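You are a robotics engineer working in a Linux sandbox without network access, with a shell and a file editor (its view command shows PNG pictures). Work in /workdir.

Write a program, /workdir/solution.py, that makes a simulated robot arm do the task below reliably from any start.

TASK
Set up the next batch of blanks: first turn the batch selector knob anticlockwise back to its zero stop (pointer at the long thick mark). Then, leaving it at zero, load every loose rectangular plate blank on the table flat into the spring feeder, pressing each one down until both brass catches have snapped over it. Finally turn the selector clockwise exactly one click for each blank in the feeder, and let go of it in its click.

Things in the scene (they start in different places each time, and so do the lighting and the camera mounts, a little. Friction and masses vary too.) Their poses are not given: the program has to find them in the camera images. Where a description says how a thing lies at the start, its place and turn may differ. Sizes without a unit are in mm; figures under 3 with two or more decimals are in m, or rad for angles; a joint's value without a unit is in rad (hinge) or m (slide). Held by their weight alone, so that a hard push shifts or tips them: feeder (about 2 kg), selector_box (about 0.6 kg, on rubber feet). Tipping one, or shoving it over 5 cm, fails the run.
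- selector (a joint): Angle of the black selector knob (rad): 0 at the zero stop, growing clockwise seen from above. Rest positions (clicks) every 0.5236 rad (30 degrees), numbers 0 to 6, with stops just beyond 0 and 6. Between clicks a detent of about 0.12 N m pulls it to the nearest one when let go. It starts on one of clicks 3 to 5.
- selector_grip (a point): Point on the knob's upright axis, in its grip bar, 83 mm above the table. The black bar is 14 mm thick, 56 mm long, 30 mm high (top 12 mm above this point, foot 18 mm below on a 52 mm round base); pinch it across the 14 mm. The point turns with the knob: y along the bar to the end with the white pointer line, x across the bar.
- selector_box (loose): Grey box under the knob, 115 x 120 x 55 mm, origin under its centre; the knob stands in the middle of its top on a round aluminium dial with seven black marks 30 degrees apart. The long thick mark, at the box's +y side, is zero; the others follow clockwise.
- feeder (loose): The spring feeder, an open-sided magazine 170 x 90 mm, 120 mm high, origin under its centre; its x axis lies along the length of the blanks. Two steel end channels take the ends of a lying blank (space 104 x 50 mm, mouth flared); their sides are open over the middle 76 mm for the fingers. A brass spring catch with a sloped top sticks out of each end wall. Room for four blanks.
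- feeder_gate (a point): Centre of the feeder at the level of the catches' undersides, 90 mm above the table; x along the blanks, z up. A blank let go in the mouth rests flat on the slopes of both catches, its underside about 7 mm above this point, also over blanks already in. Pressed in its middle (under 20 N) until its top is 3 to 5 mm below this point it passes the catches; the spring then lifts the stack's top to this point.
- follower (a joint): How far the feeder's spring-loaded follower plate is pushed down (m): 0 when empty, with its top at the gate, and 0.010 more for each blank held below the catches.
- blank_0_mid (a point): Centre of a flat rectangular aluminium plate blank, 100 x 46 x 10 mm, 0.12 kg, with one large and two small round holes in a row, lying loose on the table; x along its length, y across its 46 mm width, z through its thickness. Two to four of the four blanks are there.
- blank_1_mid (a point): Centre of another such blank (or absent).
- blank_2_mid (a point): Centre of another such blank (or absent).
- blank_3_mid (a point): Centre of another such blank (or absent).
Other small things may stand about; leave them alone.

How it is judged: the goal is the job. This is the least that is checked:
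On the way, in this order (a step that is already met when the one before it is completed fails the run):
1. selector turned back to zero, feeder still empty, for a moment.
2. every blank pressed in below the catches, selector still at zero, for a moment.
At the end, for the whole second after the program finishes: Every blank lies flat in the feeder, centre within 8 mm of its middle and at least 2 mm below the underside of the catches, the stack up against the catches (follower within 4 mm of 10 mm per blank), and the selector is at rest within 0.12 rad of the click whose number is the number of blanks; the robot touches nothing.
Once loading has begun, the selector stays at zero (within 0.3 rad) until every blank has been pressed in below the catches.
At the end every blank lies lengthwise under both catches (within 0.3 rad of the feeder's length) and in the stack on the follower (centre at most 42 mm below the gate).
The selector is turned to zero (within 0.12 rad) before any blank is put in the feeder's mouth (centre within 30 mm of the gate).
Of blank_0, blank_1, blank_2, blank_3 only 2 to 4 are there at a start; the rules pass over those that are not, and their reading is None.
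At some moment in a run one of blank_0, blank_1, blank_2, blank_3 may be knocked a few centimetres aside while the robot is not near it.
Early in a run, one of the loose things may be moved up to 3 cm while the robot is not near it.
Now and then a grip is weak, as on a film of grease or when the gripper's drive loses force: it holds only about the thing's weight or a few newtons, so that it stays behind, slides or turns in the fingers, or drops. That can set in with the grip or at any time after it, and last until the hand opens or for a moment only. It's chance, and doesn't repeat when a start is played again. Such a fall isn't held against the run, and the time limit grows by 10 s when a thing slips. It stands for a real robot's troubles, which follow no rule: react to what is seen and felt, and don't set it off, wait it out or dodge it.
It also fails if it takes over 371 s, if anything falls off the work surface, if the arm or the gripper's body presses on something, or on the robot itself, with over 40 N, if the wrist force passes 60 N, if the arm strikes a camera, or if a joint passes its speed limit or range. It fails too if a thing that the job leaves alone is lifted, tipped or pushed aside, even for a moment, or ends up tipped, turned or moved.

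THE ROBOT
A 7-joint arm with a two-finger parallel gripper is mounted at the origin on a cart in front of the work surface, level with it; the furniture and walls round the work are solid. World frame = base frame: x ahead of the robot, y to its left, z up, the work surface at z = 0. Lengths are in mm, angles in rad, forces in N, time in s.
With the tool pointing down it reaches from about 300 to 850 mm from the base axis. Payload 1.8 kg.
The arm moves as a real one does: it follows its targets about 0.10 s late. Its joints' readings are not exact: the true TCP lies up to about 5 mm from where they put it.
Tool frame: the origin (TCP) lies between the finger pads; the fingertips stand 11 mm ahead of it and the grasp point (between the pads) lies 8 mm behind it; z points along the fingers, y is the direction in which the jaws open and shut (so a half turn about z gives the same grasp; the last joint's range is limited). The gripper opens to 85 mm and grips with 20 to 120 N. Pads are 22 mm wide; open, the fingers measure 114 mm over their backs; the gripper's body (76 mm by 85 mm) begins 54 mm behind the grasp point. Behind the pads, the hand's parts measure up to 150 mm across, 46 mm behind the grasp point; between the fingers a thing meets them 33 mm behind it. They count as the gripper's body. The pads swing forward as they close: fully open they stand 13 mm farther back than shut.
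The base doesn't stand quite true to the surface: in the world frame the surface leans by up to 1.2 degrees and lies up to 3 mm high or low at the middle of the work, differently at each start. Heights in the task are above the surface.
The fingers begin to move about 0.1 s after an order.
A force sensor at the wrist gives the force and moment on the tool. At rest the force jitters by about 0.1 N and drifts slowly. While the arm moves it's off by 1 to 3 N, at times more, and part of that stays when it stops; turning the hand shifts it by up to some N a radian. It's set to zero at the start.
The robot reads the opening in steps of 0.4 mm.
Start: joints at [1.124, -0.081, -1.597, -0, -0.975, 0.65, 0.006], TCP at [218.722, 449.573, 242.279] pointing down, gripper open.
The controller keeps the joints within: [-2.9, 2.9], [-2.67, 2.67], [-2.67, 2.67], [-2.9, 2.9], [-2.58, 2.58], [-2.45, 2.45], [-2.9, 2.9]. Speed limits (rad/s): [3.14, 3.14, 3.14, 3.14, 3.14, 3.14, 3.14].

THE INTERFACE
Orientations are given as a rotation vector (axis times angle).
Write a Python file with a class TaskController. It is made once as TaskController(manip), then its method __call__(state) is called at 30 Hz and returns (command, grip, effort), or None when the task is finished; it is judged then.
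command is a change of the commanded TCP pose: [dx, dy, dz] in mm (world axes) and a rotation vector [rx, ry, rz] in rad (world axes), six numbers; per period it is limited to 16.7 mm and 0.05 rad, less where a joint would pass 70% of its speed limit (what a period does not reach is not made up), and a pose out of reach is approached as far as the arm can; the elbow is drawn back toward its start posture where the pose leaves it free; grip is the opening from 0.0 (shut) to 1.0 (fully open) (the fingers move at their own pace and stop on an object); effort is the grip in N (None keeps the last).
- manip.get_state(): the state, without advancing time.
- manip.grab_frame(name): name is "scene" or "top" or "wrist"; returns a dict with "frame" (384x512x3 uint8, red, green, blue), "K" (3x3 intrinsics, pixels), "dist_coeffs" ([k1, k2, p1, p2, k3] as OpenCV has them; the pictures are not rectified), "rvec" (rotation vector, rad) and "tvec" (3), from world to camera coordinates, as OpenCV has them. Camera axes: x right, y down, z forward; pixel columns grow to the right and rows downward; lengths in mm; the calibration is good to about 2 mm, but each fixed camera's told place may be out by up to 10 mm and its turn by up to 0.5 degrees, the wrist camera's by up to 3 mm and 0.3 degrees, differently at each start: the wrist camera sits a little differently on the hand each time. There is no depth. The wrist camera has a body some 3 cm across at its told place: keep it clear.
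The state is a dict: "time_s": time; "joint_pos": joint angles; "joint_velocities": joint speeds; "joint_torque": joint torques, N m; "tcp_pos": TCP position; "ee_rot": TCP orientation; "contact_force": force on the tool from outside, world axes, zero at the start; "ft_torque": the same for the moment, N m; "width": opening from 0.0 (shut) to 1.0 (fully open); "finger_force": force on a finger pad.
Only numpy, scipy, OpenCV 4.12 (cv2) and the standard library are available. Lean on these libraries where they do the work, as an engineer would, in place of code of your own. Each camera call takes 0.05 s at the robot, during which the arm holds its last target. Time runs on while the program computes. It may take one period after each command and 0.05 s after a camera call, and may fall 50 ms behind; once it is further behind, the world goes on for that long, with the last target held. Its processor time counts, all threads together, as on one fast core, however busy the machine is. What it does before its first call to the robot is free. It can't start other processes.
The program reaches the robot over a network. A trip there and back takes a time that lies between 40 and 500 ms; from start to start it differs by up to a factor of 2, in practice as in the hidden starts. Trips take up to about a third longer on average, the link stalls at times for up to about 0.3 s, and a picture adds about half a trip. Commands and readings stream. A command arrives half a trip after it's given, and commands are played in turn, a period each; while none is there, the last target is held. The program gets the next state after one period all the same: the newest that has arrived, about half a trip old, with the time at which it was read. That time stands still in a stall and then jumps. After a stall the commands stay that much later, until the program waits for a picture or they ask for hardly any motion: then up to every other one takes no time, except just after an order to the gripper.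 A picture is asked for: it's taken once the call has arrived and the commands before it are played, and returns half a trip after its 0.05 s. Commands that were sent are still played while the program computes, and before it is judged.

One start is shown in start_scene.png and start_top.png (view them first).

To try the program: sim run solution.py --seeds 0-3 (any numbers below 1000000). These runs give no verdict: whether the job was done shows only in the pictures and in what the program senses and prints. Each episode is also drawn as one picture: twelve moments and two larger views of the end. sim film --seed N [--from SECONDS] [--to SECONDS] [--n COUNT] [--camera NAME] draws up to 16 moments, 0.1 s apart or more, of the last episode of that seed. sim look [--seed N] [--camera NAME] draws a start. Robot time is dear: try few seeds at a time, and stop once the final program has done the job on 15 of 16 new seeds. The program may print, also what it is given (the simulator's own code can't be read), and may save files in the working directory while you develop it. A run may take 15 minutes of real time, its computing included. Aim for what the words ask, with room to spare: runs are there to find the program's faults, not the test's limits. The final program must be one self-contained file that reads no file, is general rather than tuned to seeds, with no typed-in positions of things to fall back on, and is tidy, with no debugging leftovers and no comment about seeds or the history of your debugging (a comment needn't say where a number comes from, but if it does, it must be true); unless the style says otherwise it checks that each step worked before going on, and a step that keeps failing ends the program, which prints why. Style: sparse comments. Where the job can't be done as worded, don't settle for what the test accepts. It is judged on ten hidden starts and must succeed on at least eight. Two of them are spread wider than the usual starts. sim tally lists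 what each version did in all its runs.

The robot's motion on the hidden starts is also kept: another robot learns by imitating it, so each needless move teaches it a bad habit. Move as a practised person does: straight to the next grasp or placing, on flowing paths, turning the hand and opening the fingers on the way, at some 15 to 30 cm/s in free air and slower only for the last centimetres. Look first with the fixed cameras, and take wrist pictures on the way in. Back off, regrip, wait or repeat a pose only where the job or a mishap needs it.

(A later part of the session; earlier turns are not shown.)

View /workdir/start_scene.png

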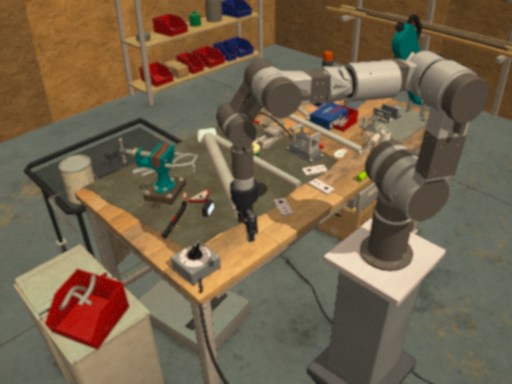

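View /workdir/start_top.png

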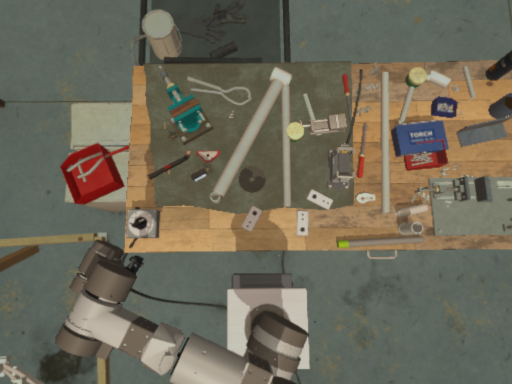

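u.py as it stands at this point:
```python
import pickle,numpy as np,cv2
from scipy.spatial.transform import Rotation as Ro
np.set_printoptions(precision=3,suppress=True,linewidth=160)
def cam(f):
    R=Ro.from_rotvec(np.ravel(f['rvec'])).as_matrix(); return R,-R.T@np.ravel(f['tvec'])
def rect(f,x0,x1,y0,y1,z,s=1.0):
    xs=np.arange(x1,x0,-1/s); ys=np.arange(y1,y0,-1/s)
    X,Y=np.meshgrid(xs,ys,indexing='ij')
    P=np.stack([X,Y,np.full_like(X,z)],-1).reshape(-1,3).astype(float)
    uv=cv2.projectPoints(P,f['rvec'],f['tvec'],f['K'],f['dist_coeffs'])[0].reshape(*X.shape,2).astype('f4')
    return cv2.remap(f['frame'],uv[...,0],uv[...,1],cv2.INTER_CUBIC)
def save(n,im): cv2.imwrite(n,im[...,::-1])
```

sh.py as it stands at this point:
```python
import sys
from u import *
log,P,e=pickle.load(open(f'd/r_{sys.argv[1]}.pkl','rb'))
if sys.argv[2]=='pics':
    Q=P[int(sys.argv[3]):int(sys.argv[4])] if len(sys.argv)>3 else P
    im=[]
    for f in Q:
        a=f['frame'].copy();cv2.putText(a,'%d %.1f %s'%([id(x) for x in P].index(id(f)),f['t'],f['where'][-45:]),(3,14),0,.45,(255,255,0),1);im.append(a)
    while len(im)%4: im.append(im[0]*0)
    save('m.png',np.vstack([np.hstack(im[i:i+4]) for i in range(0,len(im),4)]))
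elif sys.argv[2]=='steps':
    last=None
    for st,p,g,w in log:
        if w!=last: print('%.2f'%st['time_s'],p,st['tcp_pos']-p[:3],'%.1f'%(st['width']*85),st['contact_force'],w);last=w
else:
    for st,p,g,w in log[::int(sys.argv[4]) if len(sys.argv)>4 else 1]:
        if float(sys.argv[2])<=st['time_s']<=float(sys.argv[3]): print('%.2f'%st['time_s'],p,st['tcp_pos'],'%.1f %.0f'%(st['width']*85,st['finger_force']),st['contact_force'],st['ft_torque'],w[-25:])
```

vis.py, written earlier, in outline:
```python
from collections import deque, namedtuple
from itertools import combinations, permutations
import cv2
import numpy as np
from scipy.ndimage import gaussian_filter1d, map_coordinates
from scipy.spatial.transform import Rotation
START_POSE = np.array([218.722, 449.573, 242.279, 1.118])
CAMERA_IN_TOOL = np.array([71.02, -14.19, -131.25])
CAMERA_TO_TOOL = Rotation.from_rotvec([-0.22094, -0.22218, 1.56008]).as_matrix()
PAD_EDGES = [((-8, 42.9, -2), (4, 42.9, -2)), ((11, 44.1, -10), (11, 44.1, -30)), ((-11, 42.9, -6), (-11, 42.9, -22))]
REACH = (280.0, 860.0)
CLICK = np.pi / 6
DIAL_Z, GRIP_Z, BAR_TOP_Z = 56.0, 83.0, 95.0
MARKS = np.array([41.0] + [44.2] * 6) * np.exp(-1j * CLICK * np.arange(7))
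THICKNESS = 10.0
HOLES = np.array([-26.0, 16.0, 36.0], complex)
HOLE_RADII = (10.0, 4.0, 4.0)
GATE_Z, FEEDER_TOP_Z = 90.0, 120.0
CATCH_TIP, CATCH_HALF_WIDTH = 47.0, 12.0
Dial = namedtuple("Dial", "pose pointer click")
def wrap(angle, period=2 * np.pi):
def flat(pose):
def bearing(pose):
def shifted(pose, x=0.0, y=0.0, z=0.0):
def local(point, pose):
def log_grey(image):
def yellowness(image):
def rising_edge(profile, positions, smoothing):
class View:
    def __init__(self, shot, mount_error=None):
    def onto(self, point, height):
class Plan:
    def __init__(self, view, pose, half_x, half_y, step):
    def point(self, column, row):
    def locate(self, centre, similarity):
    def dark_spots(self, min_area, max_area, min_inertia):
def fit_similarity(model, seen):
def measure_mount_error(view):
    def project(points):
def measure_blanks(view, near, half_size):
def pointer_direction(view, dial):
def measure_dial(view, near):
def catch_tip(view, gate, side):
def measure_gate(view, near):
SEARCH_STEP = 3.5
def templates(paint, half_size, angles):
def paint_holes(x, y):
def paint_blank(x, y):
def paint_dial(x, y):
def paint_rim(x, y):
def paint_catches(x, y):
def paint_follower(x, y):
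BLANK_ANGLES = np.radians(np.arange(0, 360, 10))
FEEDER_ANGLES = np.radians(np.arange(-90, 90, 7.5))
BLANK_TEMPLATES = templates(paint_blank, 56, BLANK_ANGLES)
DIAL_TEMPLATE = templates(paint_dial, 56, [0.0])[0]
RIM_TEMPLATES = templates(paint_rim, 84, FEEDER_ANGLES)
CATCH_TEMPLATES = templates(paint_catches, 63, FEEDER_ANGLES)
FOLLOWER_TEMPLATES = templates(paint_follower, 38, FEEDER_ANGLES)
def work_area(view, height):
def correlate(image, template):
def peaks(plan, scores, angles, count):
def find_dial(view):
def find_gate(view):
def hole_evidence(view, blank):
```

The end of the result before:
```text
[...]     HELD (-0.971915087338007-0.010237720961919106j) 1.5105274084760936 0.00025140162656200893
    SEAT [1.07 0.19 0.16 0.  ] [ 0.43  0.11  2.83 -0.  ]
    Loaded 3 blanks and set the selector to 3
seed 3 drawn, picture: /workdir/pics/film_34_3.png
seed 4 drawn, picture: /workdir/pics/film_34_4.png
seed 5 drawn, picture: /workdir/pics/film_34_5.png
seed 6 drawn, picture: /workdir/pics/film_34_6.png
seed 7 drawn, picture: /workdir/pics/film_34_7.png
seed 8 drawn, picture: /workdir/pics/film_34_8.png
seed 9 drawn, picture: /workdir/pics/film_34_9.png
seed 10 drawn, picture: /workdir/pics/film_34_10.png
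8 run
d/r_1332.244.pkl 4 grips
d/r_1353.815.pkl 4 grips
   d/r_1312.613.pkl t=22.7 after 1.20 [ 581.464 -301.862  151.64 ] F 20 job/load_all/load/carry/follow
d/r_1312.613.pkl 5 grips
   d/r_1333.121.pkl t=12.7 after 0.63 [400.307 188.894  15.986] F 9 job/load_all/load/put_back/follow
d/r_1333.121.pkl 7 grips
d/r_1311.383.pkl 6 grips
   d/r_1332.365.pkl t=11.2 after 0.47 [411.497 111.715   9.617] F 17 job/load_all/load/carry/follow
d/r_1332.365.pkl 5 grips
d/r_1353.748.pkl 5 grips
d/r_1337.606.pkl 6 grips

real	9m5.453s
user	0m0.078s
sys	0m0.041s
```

```bash
cd /workdir; python3 -c "
from u import *
log,P,e=pickle.load(open('d/r_1311.383.pkl','rb'))
for st,p,g,w in log:
  if np.linalg.norm(st['contact_force'])>11: print('%.2f'%st['time_s'],p,st['tcp_pos'],'%.1f'%(85*st['width']),st['contact_force'],w[-40:])
"; c="cut -c1-95"; python3 sh.py 1312.613 22.5 25.5 3|$c;echo; python3 sh.py 1332.365 11.0 12.2 2|$c; python3 sh.py 1333.121 steps | sed -n 9,22p|cut -c1-150;  python3 sh.py 1337.606 pics 2 10
```

View /workdir/m.png

```text
13.30 [443.137 135.675  10.209   0.737] [445.735 136.466  11.403] 43.1 [ 1.906 -0.434 14.203] job/load_all/load/pick/close/hold
22.00 [ 440.317 -260.838   -0.135    0.553] [ 439.824 -260.051    1.18 ] 54.3 [-1.892  5.977 16.834] job/load_all/load/pick/close/hold
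22.03 [ 440.317 -260.838   -0.135    0.553] [ 438.837 -258.376    1.866] 49.9 [-4.029  7.593 36.232] job/load_all/load/pick/close/hold
22.07 [ 440.317 -260.838   -0.135    0.553] [ 439.089 -258.439    2.974] 44.2 [-8.687  9.41  30.977] job/load_all/load/pick/close/hold
22.11 [ 440.317 -260.838   -0.135    0.553] [ 439.438 -258.958    3.061] 43.5 [-5.443  8.153 36.814] job/load_all/load/pick/close/hold
22.14 [ 440.317 -260.838   -0.135    0.553] [ 439.445 -258.947    3.072] 43.5 [-6.236  7.038 33.33 ] job/load_all/load/pick/close/hold
22.18 [ 440.317 -260.838   -0.106    0.553] [ 439.447 -258.927    3.067] 43.5 [-6.785  6.001 34.55 ] job/load_all/load/carry/follow
22.21 [ 440.317 -260.838    0.034    0.553] [ 439.44  -258.943    3.061] 43.5 [-6.     7.639 35.93 ] job/load_all/load/carry/follow
22.24 [ 440.317 -260.838    0.4      0.553] [ 439.442 -258.94     3.064] 43.5 [-6.211  7.156 35.713] job/load_all/load/carry/follow
22.27 [ 440.317 -260.838    1.113    0.553] [ 439.446 -258.93     3.065] 43.5 [-6.528  6.354 35.234] job/load_all/load/carry/follow
22.31 [ 440.317 -260.838    2.274    0.553] [ 439.445 -258.937    3.063] 43.5 [-6.068  7.359 35.915] job/load_all/load/carry/follow
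22.33 [ 440.317 -260.838    3.923    0.553] [ 439.444 -258.937    3.061] 43.5 [-6.129  7.34  35.866] job/load_all/load/carry/follow
22.37 [ 440.317 -260.838    6.076    0.553] [ 439.445 -258.937    3.065] 43.5 [-6.455  6.346 35.39 ] job/load_all/load/carry/follow
22.41 [ 440.317 -260.838    8.785    0.553] [ 439.441 -258.935    3.059] 43.5 [-6.071  7.214 35.889] job/load_all/load/carry/follow
22.44 [ 440.317 -260.838   12.129    0.553] [ 439.441 -258.932    3.06 ] 43.5 [-6.086  6.711 35.769] job/load_all/load/carry/follow
22.48 [ 440.317 -260.838   16.194    0.553] [ 439.442 -258.933    3.065] 43.5 [-6.193  6.601 34.896] job/load_all/load/carry/follow
22.51 [ 440.324 -260.838   21.051    0.553] [ 439.436 -258.935    3.079] 43.5 [-5.175  6.409 30.844] job/load_all/load/carry/follow
22.54 [ 440.4   -260.834   26.719    0.552] [ 439.413 -258.915    3.123] 43.5 [-3.488  5.12  21.819] job/load_all/load/carry/follow
30.36 [ 370.288 -194.608    1.838    0.799] [ 369.733 -194.165    2.358] 49.6 [-2.25   2.817 14.553] job/load_all/load/pick/close/hold
30.38 [ 370.288 -194.608    1.838    0.799] [ 369.18  -193.756    2.993] 46.0 [-2.587  3.869 13.227] job/load_all/load/pick/close/hold
30.43 [ 370.288 -194.608    1.838    0.799] [ 370.258 -194.56     3.572] 43.5 [-0.878 -0.274 28.69 ] job/load_all/load/pick/close/hold
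30.46 [ 370.288 -194.608    1.838    0.799] [ 370.162 -194.551    3.572] 43.5 [-2.82   3.239 25.896] job/load_all/load/pick/close/hold
30.49 [ 370.288 -194.608    1.868    0.799] [ 370.163 -194.535    3.59 ] 43.5 [-3.216  1.443 22.276] job/load_all/load/carry/follow
30.52 [ 370.288 -194.608    2.008    0.799] [ 370.164 -194.528    3.587] 43.5 [-3.398  1.886 21.758] job/load_all/load/carry/follow
30.56 [ 370.288 -194.608    2.373    0.799] [ 370.166 -194.538    3.586] 43.5 [-3.058  2.799 22.43 ] job/load_all/load/carry/follow
30.58 [ 370.288 -194.608    3.086    0.799] [ 370.164 -194.528    3.588] 43.5 [-3.329  1.741 21.531] job/load_all/load/carry/follow
30.62 [ 370.288 -194.608    4.248    0.799] [ 370.161 -194.531    3.585] 43.5 [-3.332  2.462 21.959] job/load_all/load/carry/follow
30.66 [ 370.288 -194.608    5.897    0.799] [ 370.161 -194.527    3.583] 43.5 [-3.231  2.459 22.047] job/load_all/load/carry/follow
30.69 [ 370.288 -194.608    8.049    0.799] [ 370.165 -194.527    3.587] 43.5 [-3.466  1.922 21.69 ] job/load_all/load/carry/follow
30.73 [ 370.288 -194.608   10.759    0.799] [ 370.164 -194.531    3.585] 43.5 [-3.299  2.523 22.186] job/load_all/load/carry/follow
30.76 [ 370.288 -194.608   14.103    0.799] [ 370.163 -194.53     3.585] 43.5 [-3.24   2.099 22.091] job/load_all/load/carry/follow
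30.79 [ 370.288 -194.608   18.168    0.799] [ 370.164 -194.53     3.589] 43.5 [-2.914  1.871 21.324] job/load_all/load/carry/follow
30.82 [ 370.312 -194.612   23.013    0.799] [ 370.161 -194.53     3.603] 43.5 [-2.446  1.829 18.301] job/load_all/load/carry/follow
39.20 [421.436 -17.869   7.874  -1.366] [421.608 -17.932   8.249] 44.9 [-4.048 -2.823 29.833] job/load_all/load/pick/close/hold
39.27 [421.436 -17.869   7.874  -1.366] [424.007 -17.993   8.799] 43.1 [ 0.394 -2.075 15.566] job/load_all/load/pick/close/hold
22.52 [ 584.809 -295.349  146.379   -0.644] [ 555.346 -324.498  119.502] 42.8 82 [ 1.132  3.822
22.62 [ 603.458 -277.838  147.023   -0.56 ] [ 566.274 -315.274  138.879] 42.8 82 [0.481 3.163 0
22.73 [ 622.412 -260.04   147.023   -0.474] [ 581.464 -301.862  151.64 ] 45.3 20 [-0.117  2.836
22.82 [ 641.324 -242.283  147.083   -0.388] [ 596.646 -285.229  154.165] 45.3 17 [-1.055  3.386
22.93 [ 658.352 -226.294  147.622   -0.311] [ 615.185 -264.835  151.39 ] 45.3 17 [ 0.623  2.189
23.02 [ 668.674 -216.602  148.497   -0.264] [ 634.284 -247.031  151.191] 45.3 17 [ 0.904  3.795
23.12 [ 671.588 -213.866  148.981   -0.251] [ 652.387 -229.921  151.348] 45.3 17 [ 0.655  4.298
23.23 [ 671.728 -213.734  149.023   -0.25 ] [ 665.138 -217.26   151.456] 45.3 17 [ 1.363  4.543
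23.52 [ 671.676 -213.745  148.781   -0.251] [ 671.172 -213.405  150.383] 45.3 17 [ 0.275  3.008
23.62 [ 671.49  -213.786  146.122   -0.252] [ 671.286 -214.006  150.021] 45.3 17 [ 0.119  2.404
23.73 [ 671.303 -213.827  138.822   -0.253] [ 671.453 -213.599  149.44 ] 45.3 17 [ 0.232  2.686
23.82 [ 671.251 -213.839  128.441   -0.254] [ 671.956 -214.124  149.082] 45.3 17 [ 0.233  2.444
23.93 [ 671.251 -213.839  118.716   -0.254] [ 674.392 -214.653  146.03 ] 45.3 17 [ 0.628  2.144
24.02 [ 671.251 -213.839  111.656   -0.254] [ 673.336 -214.473  134.474] 45.3 17 [ 1.298  3.52 
24.12 [ 671.251 -213.839  106.687   -0.254] [ 670.823 -213.539  120.508] 45.3 16 [ 1.384  3.069
24.23 [ 671.251 -213.839  102.182   -0.254] [ 670.711 -213.587  112.202] 43.8 44 [ 0.432  3.001
24.32 [ 671.251 -213.839   97.687   -0.254] [ 671.407 -213.854  108.636] 42.8 81 [ 0.105  2.914
24.42 [ 671.251 -213.839   93.466   -0.254] [ 671.926 -213.928  105.013] 42.8 81 [-0.298  3.313
24.52 [ 671.251 -213.839   90.209   -0.254] [ 672.819 -214.297  101.223] 42.8 82 [-0.45   3.218
24.62 [ 671.251 -213.839   88.004   -0.254] [ 672.705 -214.306   95.785] 42.8 82 [0.516 3.132 3
24.72 [ 671.251 -213.839   86.193   -0.254] [ 672.652 -214.286   91.962] 42.8 82 [1.225 2.541 4
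24.82 [ 671.251 -213.839   84.623   -0.254] [ 672.447 -214.223   89.08 ] 42.8 82 [1.465 2.253 4
24.93 [ 671.251 -213.839   83.739   -0.254] [ 672.29  -214.165   87.344] 42.8 82 [1.133 2.187 4
25.02 [ 671.251 -213.839   83.527   -0.254] [ 672.062 -214.089   85.604] 42.8 82 [1.45  2.005 4
25.12 [ 671.251 -213.839   83.523   -0.254] [ 671.658 -213.956   84.174] 42.8 82 [1.588 2.299 4
25.23 [ 671.251 -213.839   83.523   -0.254] [ 671.503 -213.905   83.689] 42.8 82 [1.503 2.413 4
25.32 [ 671.251 -213.839   83.572   -0.254] [ 671.504 -213.908   83.689] 42.8 82 [1.275 2.543 4
25.43 [ 671.251 -213.839   85.644   -0.254] [ 669.616 -213.183   82.012] 55.7 0 [ 0.168  3.093 

11.02 [410.596 111.369  13.406   0.232] [412.666 111.969  10.264] 44.9 28 [-0.068  3.159 -0.224
11.02 [410.596 111.369  18.268   0.232] [412.666 111.969  10.264] 44.9 28 [-0.068  3.159 -0.224
11.02 [410.6   111.353  25.666   0.232] [412.666 111.969  10.264] 44.9 28 [-0.068  3.159 -0.224
11.02 [410.732 110.767  35.808   0.232] [412.666 111.969  10.264] 44.9 28 [-0.068  3.159 -0.224
11.28 [411.411 107.777  47.559   0.231] [411.496 111.713   9.616] 45.3 17 [-1.479  2.757 -0.999
11.35 [413.054 100.528  58.776   0.228] [411.497 111.603   9.617] 45.3 17 [-1.182  2.608 -1.506
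11.42 [415.726  88.748  67.748   0.224] [410.244 111.168   9.826] 45.3 17 [-0.64   3.193 -2.122
11.47 [419.075  73.981  74.681   0.219] [407.202 110.297  11.61 ] 45.3 17 [-1.417  2.519 -2.537
11.55 [422.641  58.257  80.938   0.213] [404.854 109.694  17.552] 45.3 17 [-1.832  2.527 -2.739
11.62 [426.219  42.479  87.159   0.208] [405.573 109.628  27.411] 45.3 17 [-1.417  3.529 -2.38 
11.68 [429.797  26.7    93.379   0.203] [408.815 108.562  40.624] 45.3 17 [-1.536  3.503 -1.275
11.75 [433.375  10.922  99.599   0.197] [412.507 103.864  54.192] 45.3 17 [-1.227  4.451 -0.387
11.82 [436.953  -4.856 105.819   0.192] [416.112  94.231  65.433] 45.3 17 [-1.513  2.941  0.028
11.88 [440.531 -20.634 112.039   0.186] [419.241  80.691  73.462] 45.3 17 [-1.399  3.435 -0.115
11.95 [444.109 -36.412 118.26    0.181] [421.923  65.085  79.573] 45.3 17 [-0.641  2.794 -1.238
12.01 [447.687 -52.191 124.48    0.175] [424.456  51.112  84.622] 45.3 17 [-1.387  3.271 -1.779
12.08 [451.266 -67.969 130.7     0.17 ] [428.279  33.181  91.399] 45.3 17 [-0.113  3.697 -2.778
12.14 [454.844 -83.747 136.92    0.164] [431.41   19.304  96.833] 45.3 17 [-2.412  3.6   -1.477
10.28 [363.762 208.371  95.445  -0.349] [0.506 2.149 1.638] 57.8 [ 1.675 -2.095 -1.271] job/load_all/load/pick/follow
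10.80 [383.154 200.464  73.332  -0.349] [-19.031   7.935  22.598] 57.8 [ 2.013 -0.678 -0.129] job/load_all/load/pick/lower/follow
11.70 [404.963 191.572   8.543  -0.349] [ 0.49  -0.196  2.018] 57.8 [ 2.133 -0.822  0.104] job/load_all/load/pick/close/hold
12.12 [404.963 191.572   8.572  -0.349] [2.647 0.913 1.105] 43.5 [3.757 0.27  4.602] job/load_all/load/carry/follow
12.67 [412.235 176.824  61.494  -0.34 ] [-11.928  12.07  -45.508] 45.6 [ 1.81  -2.313 -2.5  ] job/load_all/load/put_back/follow
13.30 [404.963 191.572  53.528  -0.349] [ 4.857 -7.495  7.888] 42.8 [ 1.13   0.421 -2.313] job/load_all/load/put_back/lower/follow
15.40 [404.963 191.572  10.543  -0.349] [0.148 0.086 0.889] 45.3 [ 1.962 -1.783  0.76 ] job/load_all/load/recover/release/hold
15.60 [404.929 191.584  10.61   -0.349] [0.154 0.085 0.128] 45.6 [ 1.889 -1.149  0.598] job/load_all/load/recover/inspect/follow
16.39 [362.865 207.01   95.444  -0.349] [ 5.82  -0.173 -9.395] 57.8 [ 1.983 -1.078  0.837] job/load_all/load/pick/follow
16.90 [382.42  199.835  73.255  -0.348] [-20.074   7.1    21.141] 57.8 [ 1.845 -1.32   0.176] job/load_all/load/pick/lower/follow
17.80 [404.112 191.876   8.722  -0.348] [0.536 0.715 2.383] 57.8 [ 2.127 -1.188 -0.64 ] job/load_all/load/pick/close/hold
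18.23 [404.112 191.876   8.752  -0.348] [2.349 1.194 1.234] 43.1 [ 2.306 -0.729  1.032] job/load_all/load/carry/follow
20.67 [ 591.271 -186.255  174.981   -0.131] [-5.57   5.92  -1.328] 44.9 [ 2.14  -2.655 -1.354] job/load_all/load/insert/follow
21.47 [ 629.716 -264.702  148.562   -0.128] [-24.246  51.106  16.885] 44.9 [ 1.723 -0.646 -1.43 ] job/load_all/load/insert/press_down/lower/follow
```

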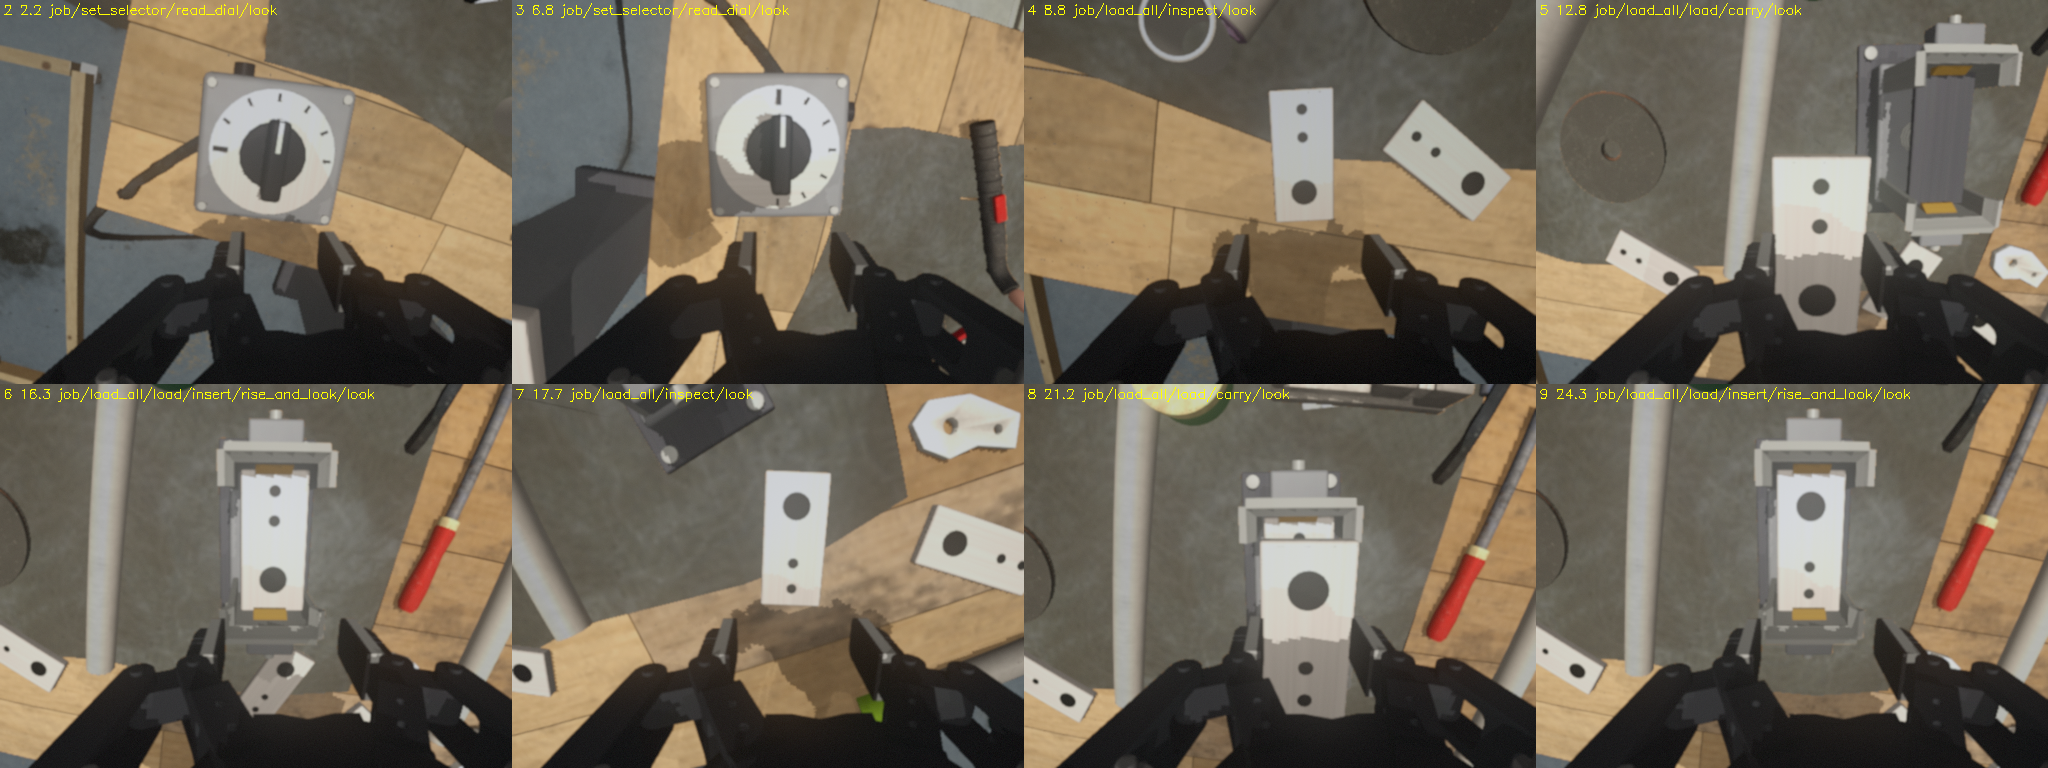

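```bash
cd /workdir; cat > t5.py <<'E'
from u import *
from vis import *
import glob,sys
A=[]
for k in sorted(glob.glob('d/r_*')):
  log,P,e=pickle.load(open(k,'rb'))
  for f in P:
    if 'inspect' in f['where']:
      v=View(f,e);near=shifted(f['pose'],45);near[2]=10
      B=measure_blanks(v,near,130)
      if not B: print('none',k);continue
      b=B[0];s,z=Plan(v,b,60,30,.7).dark_spots(12,800,.4);i=np.argsort(s.real)
      F=[st['contact_force'][2] for st,p,g,w in log if f['t']<st['time_s']<f['t']+2.6 and 'carry' in w][3:6]
      print(k[4:12],b,'cam %.0f'%local(v.eye,b).real,s[i].real.round(2),z[i].round(1),'F %.0f'%np.mean(F),v.hand-f['pose'])
      if '1311' in k: A.append(Plan(v,b,65,35,.2).image)
save('m.png',np.vstack([np.hstack(A[:2]),np.hstack(A[2:4])]))
E
python3 t5.py 2>/dev/null
```

View /workdir/m.png

```text
1311.383 [443.156 135.687   9.762   0.737] cam 34 [-26.04  16.29  35.83] [19.   7.1  7. ] F 6 [1.592 0.656 2.165 0.001]
1311.383 [ 440.315 -260.866   -0.648   -2.59 ] cam -34 [-26.11  15.83  36.09] [19.6  7.5  7.2] F 36 [-0.356  0.102  0.149 -0.006]
1311.383 [ 370.276 -194.609    1.24     3.941] cam -32 [-26.    15.97  36.05] [19.6  7.1  7.1] F 22 [ 0.57  -0.378  1.375 -0.007]
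1311.383 [421.44  -17.876   7.369  -1.366] cam 29 [-26.02  16.04  35.97] [19.5  7.3  7.1] F 6 [ 0.979 -2.289  1.262  0.002]
1312.613 [420.543 -14.525  11.496  -3.419] cam -17 [-26.    15.98  36.  ] [19.6  7.6  7.6] F 5 [ 0.225 -0.047  1.165  0.003]
1312.613 [ 535.852 -341.329   13.038   -0.866] cam 15 [-26.03  16.18  35.92] [19.5  7.6  7.5] F 5 [-1.737  0.737 -0.958  0.002]
1312.613 [ 396.401 -247.082   13.928    4.317] cam -15 [-25.93  15.77  36.17] [19.8  7.5  7.3] F 5 [ 0.15  -0.18   0.246 -0.009]
1318.869 [415.134 219.208  12.089   4.989] cam -28 [-26.    16.03  35.99] [19.2  7.1  7. ] F 5 [-2.97  -1.484 -0.919 -0.004]
1318.869 [ 373.476 -201.417    7.976   -4.658] cam -28 [-25.98  15.94  36.04] [19.2  7.3  7.1] F 6 [-1.379 -2.071 -0.108  0.003]
1318.869 [ 516.838 -418.488    7.46     0.203] cam 33 [-26.04  16.13  35.96] [18.3  7.1  7.1] F nan [-0.283  1.702  0.798 -0.001]
1318.869 [449.948  87.328  11.142  -0.506] cam 30 [-25.99  16.01  36.  ] [19.   6.9  7.3] F 2 [-1.03  -1.725  2.04   0.002]
1318.869 [443.694  83.862  10.893  -0.502] cam 29 [-26.01  16.02  36.01] [18.8  6.6  7.1] F 5 [ 3.591 -0.025  3.795  0.001]
1330.535 [438.046  97.092   9.249   3.134] cam -22 [-25.97  15.96  36.03] [19.6  7.6  7.8] F 3 [-0.931 -0.14   0.092  0.005]
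1330.535 [437.233  96.127   9.384   3.136] cam -24 [-25.99  15.96  36.03] [19.1  7.2  7.3] F 3 [ 3.501 -0.57   3.073  0.   ]
1330.535 [437.133  95.234   9.195   3.138] cam -24 [-25.99  15.96  36.01] [19.2  7.1  7.3] F 6 [ 4.127 -0.831  3.219  0.001]
1330.535 [ 501.877 -394.783    9.484   -2.698] cam 25 [-25.92  16.    36.02] [18.8  6.9  7.5] F nan [-0.762  0.996 -1.01   0.008]
1330.535 [ 395.732 -230.838    9.85    -4.15 ] cam -13 [-26.    15.94  36.03] [19.6  7.7  7.3] F 5 [0.803 0.129 1.438 0.009]
1330.535 [431.368 -62.153  10.393   0.552] cam 30 [-26.    16.11  35.94] [18.6  7.9  7.5] F 5 [ 0.832 -1.363  1.375 -0.002]
1332.244 [427.213 -14.      3.297   1.975] cam 20 [-26.02  16.02  35.94] [19.3  7.4  7.1] F 5 [-2.243  0.163  2.321 -0.005]
1332.244 [ 395.877 -146.588    2.623    0.956] cam 23 [-26.21  16.68  35.58] [19.1  7.6  7.7] F 6 [ 0.018  0.056  0.678 -0.005]
1332.365 [410.583 111.377   8.893   0.232] cam 27 [-26.03  16.08  35.95] [18.6  7.3  7.5] F 3 [2.392 0.206 2.963 0.004]
1332.365 [ 410.731 -179.718    8.421    1.235] cam 26 [-26.01  15.98  35.97] [18.5  6.6  7.1] F 5 [ 0.792  0.077  0.299 -0.007]
1332.365 [436.381 -47.271   8.026  -2.188] cam -26 [-25.97  16.28  35.83] [19.5  6.5  6.8] F 6 [ 0.459 -2.36   1.009 -0.007]
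1333.121 [404.955 191.567   7.866  -0.349] cam 24 [-26.17  16.33  35.75] [19.3  7.   7.2] F 6 [-0.387 -0.413  0.424  0.004]
1333.121 [404.115 191.864   8.224  -0.348] cam 24 [-26.05  16.13  35.91] [19.3  7.2  7.3] F 6 [-0.224  0.048 -2.603  0.001]
1333.121 [ 458.028 -262.957    1.19     3.234] cam -23 [-26.02  16.07  35.94] [19.4  7.2  7.1] F 5 [-0.117 -0.081  0.214 -0.002]
1333.121 [419.788 -68.641   4.864  -1.636] cam 22 [-26.03  16.09  35.94] [19.1  7.6  7.1] F 6 [ 0.414 -2.434  0.85   0.004]
1333.121 [410.915  90.346   7.401  -0.417] cam 25 [-26.1   16.26  35.87] [19.   7.2  7.7] F 5 [ 1.114 -1.268  1.102 -0.001]
1337.606 [451.114 118.998   8.357   0.233] cam 38 [-25.96  16.06  35.96] [19.6  7.6  7.7] F 4 [-0.649 -0.483  0.056  0.004]
1337.606 [ 483.749 -282.713   10.206    2.76 ] cam -36 [-25.95  15.95  36.05] [19.8  7.6  7.3] F 4 [-0.93   0.04  -0.282  0.002]
1337.606 [ 426.836 -417.631   12.078   -2.19 ] cam -39 [-26.03  16.01  36.01] [20.   7.4  7.4] F 4 [-2.162  0.765  0.863 -0.006]
1337.606 [466.743   7.417   8.71    1.133] cam 37 [-26.    16.02  35.95] [19.6  7.6  7.6] F 5 [ 0.494 -1.624  1.056 -0.006]
1342.085 [402.774 173.336   6.863  -0.953] cam 25 [-25.98  15.97  36.05] [19.   7.5  7.1] F 6 [-0.936 -0.468 -0.187  0.009]
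1342.085 [ 439.165 -182.263    6.82    -4.681] cam -27 [-26.04  16.15  35.9 ] [18.5  7.   7.1] F 3 [-1.609 -2.154 -0.933 -0.   ]
1342.085 [ 433.913 -180.661    3.916    1.599] cam -28 [-26.01  15.99  35.99] [18.7  6.5  7. ] F 5 [ 1.165 -3.049  3.538  0.004]
1342.085 [ 435.726 -333.444    0.604    3.95 ] cam -38 [-26.01  16.03  36.01] [19.   6.6  7. ] F 5 [-2.63   1.644 -1.249 -0.009]
1342.085 [460.646  33.888   4.489  -0.758] cam 33 [-26.    16.01  36.02] [18.9  7.5  6.9] F 13 [-0.091 -1.879 -0.012  0.002]
1342.085 [455.134  32.937   6.558  -0.761] cam 29 [-26.    15.99  35.99] [18.6  6.6  7. ] F 5 [ 3.502 -1.641  3.565  0.002]
1353.748 [371.876 224.114  12.463   4.139] cam -36 [-26.    16.02  35.97] [19.3  7.3  7.1] F 5 [2.688 2.091 4.586 0.007]
1353.748 [ 424.634 -341.316    7.124    0.482] cam 30 [-25.92  15.71  36.2 ] [19.   7.7  7.2] F 5 [-2.477  1.484 -2.007 -0.006]
1353.748 [469.75   29.058   8.84    0.415] cam -5 [-26.03  16.07  35.98] [19.1  7.3  7.1] F 5 [ 1.672 -0.949  1.729 -0.001]
1353.815 [ 401.882 -190.789   10.8      1.225] cam 23 [-26.01  16.03  35.97] [19.1  7.3  7.3] F 5 [-1.733  0.976  0.05   0.   ]
1353.815 [ 476.283 -308.665   10.962    1.368] cam 25 [-26.05  16.06  35.94] [19.2  7.5  7.1] F 5 [-1.539  1.062  1.973 -0.007]
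```

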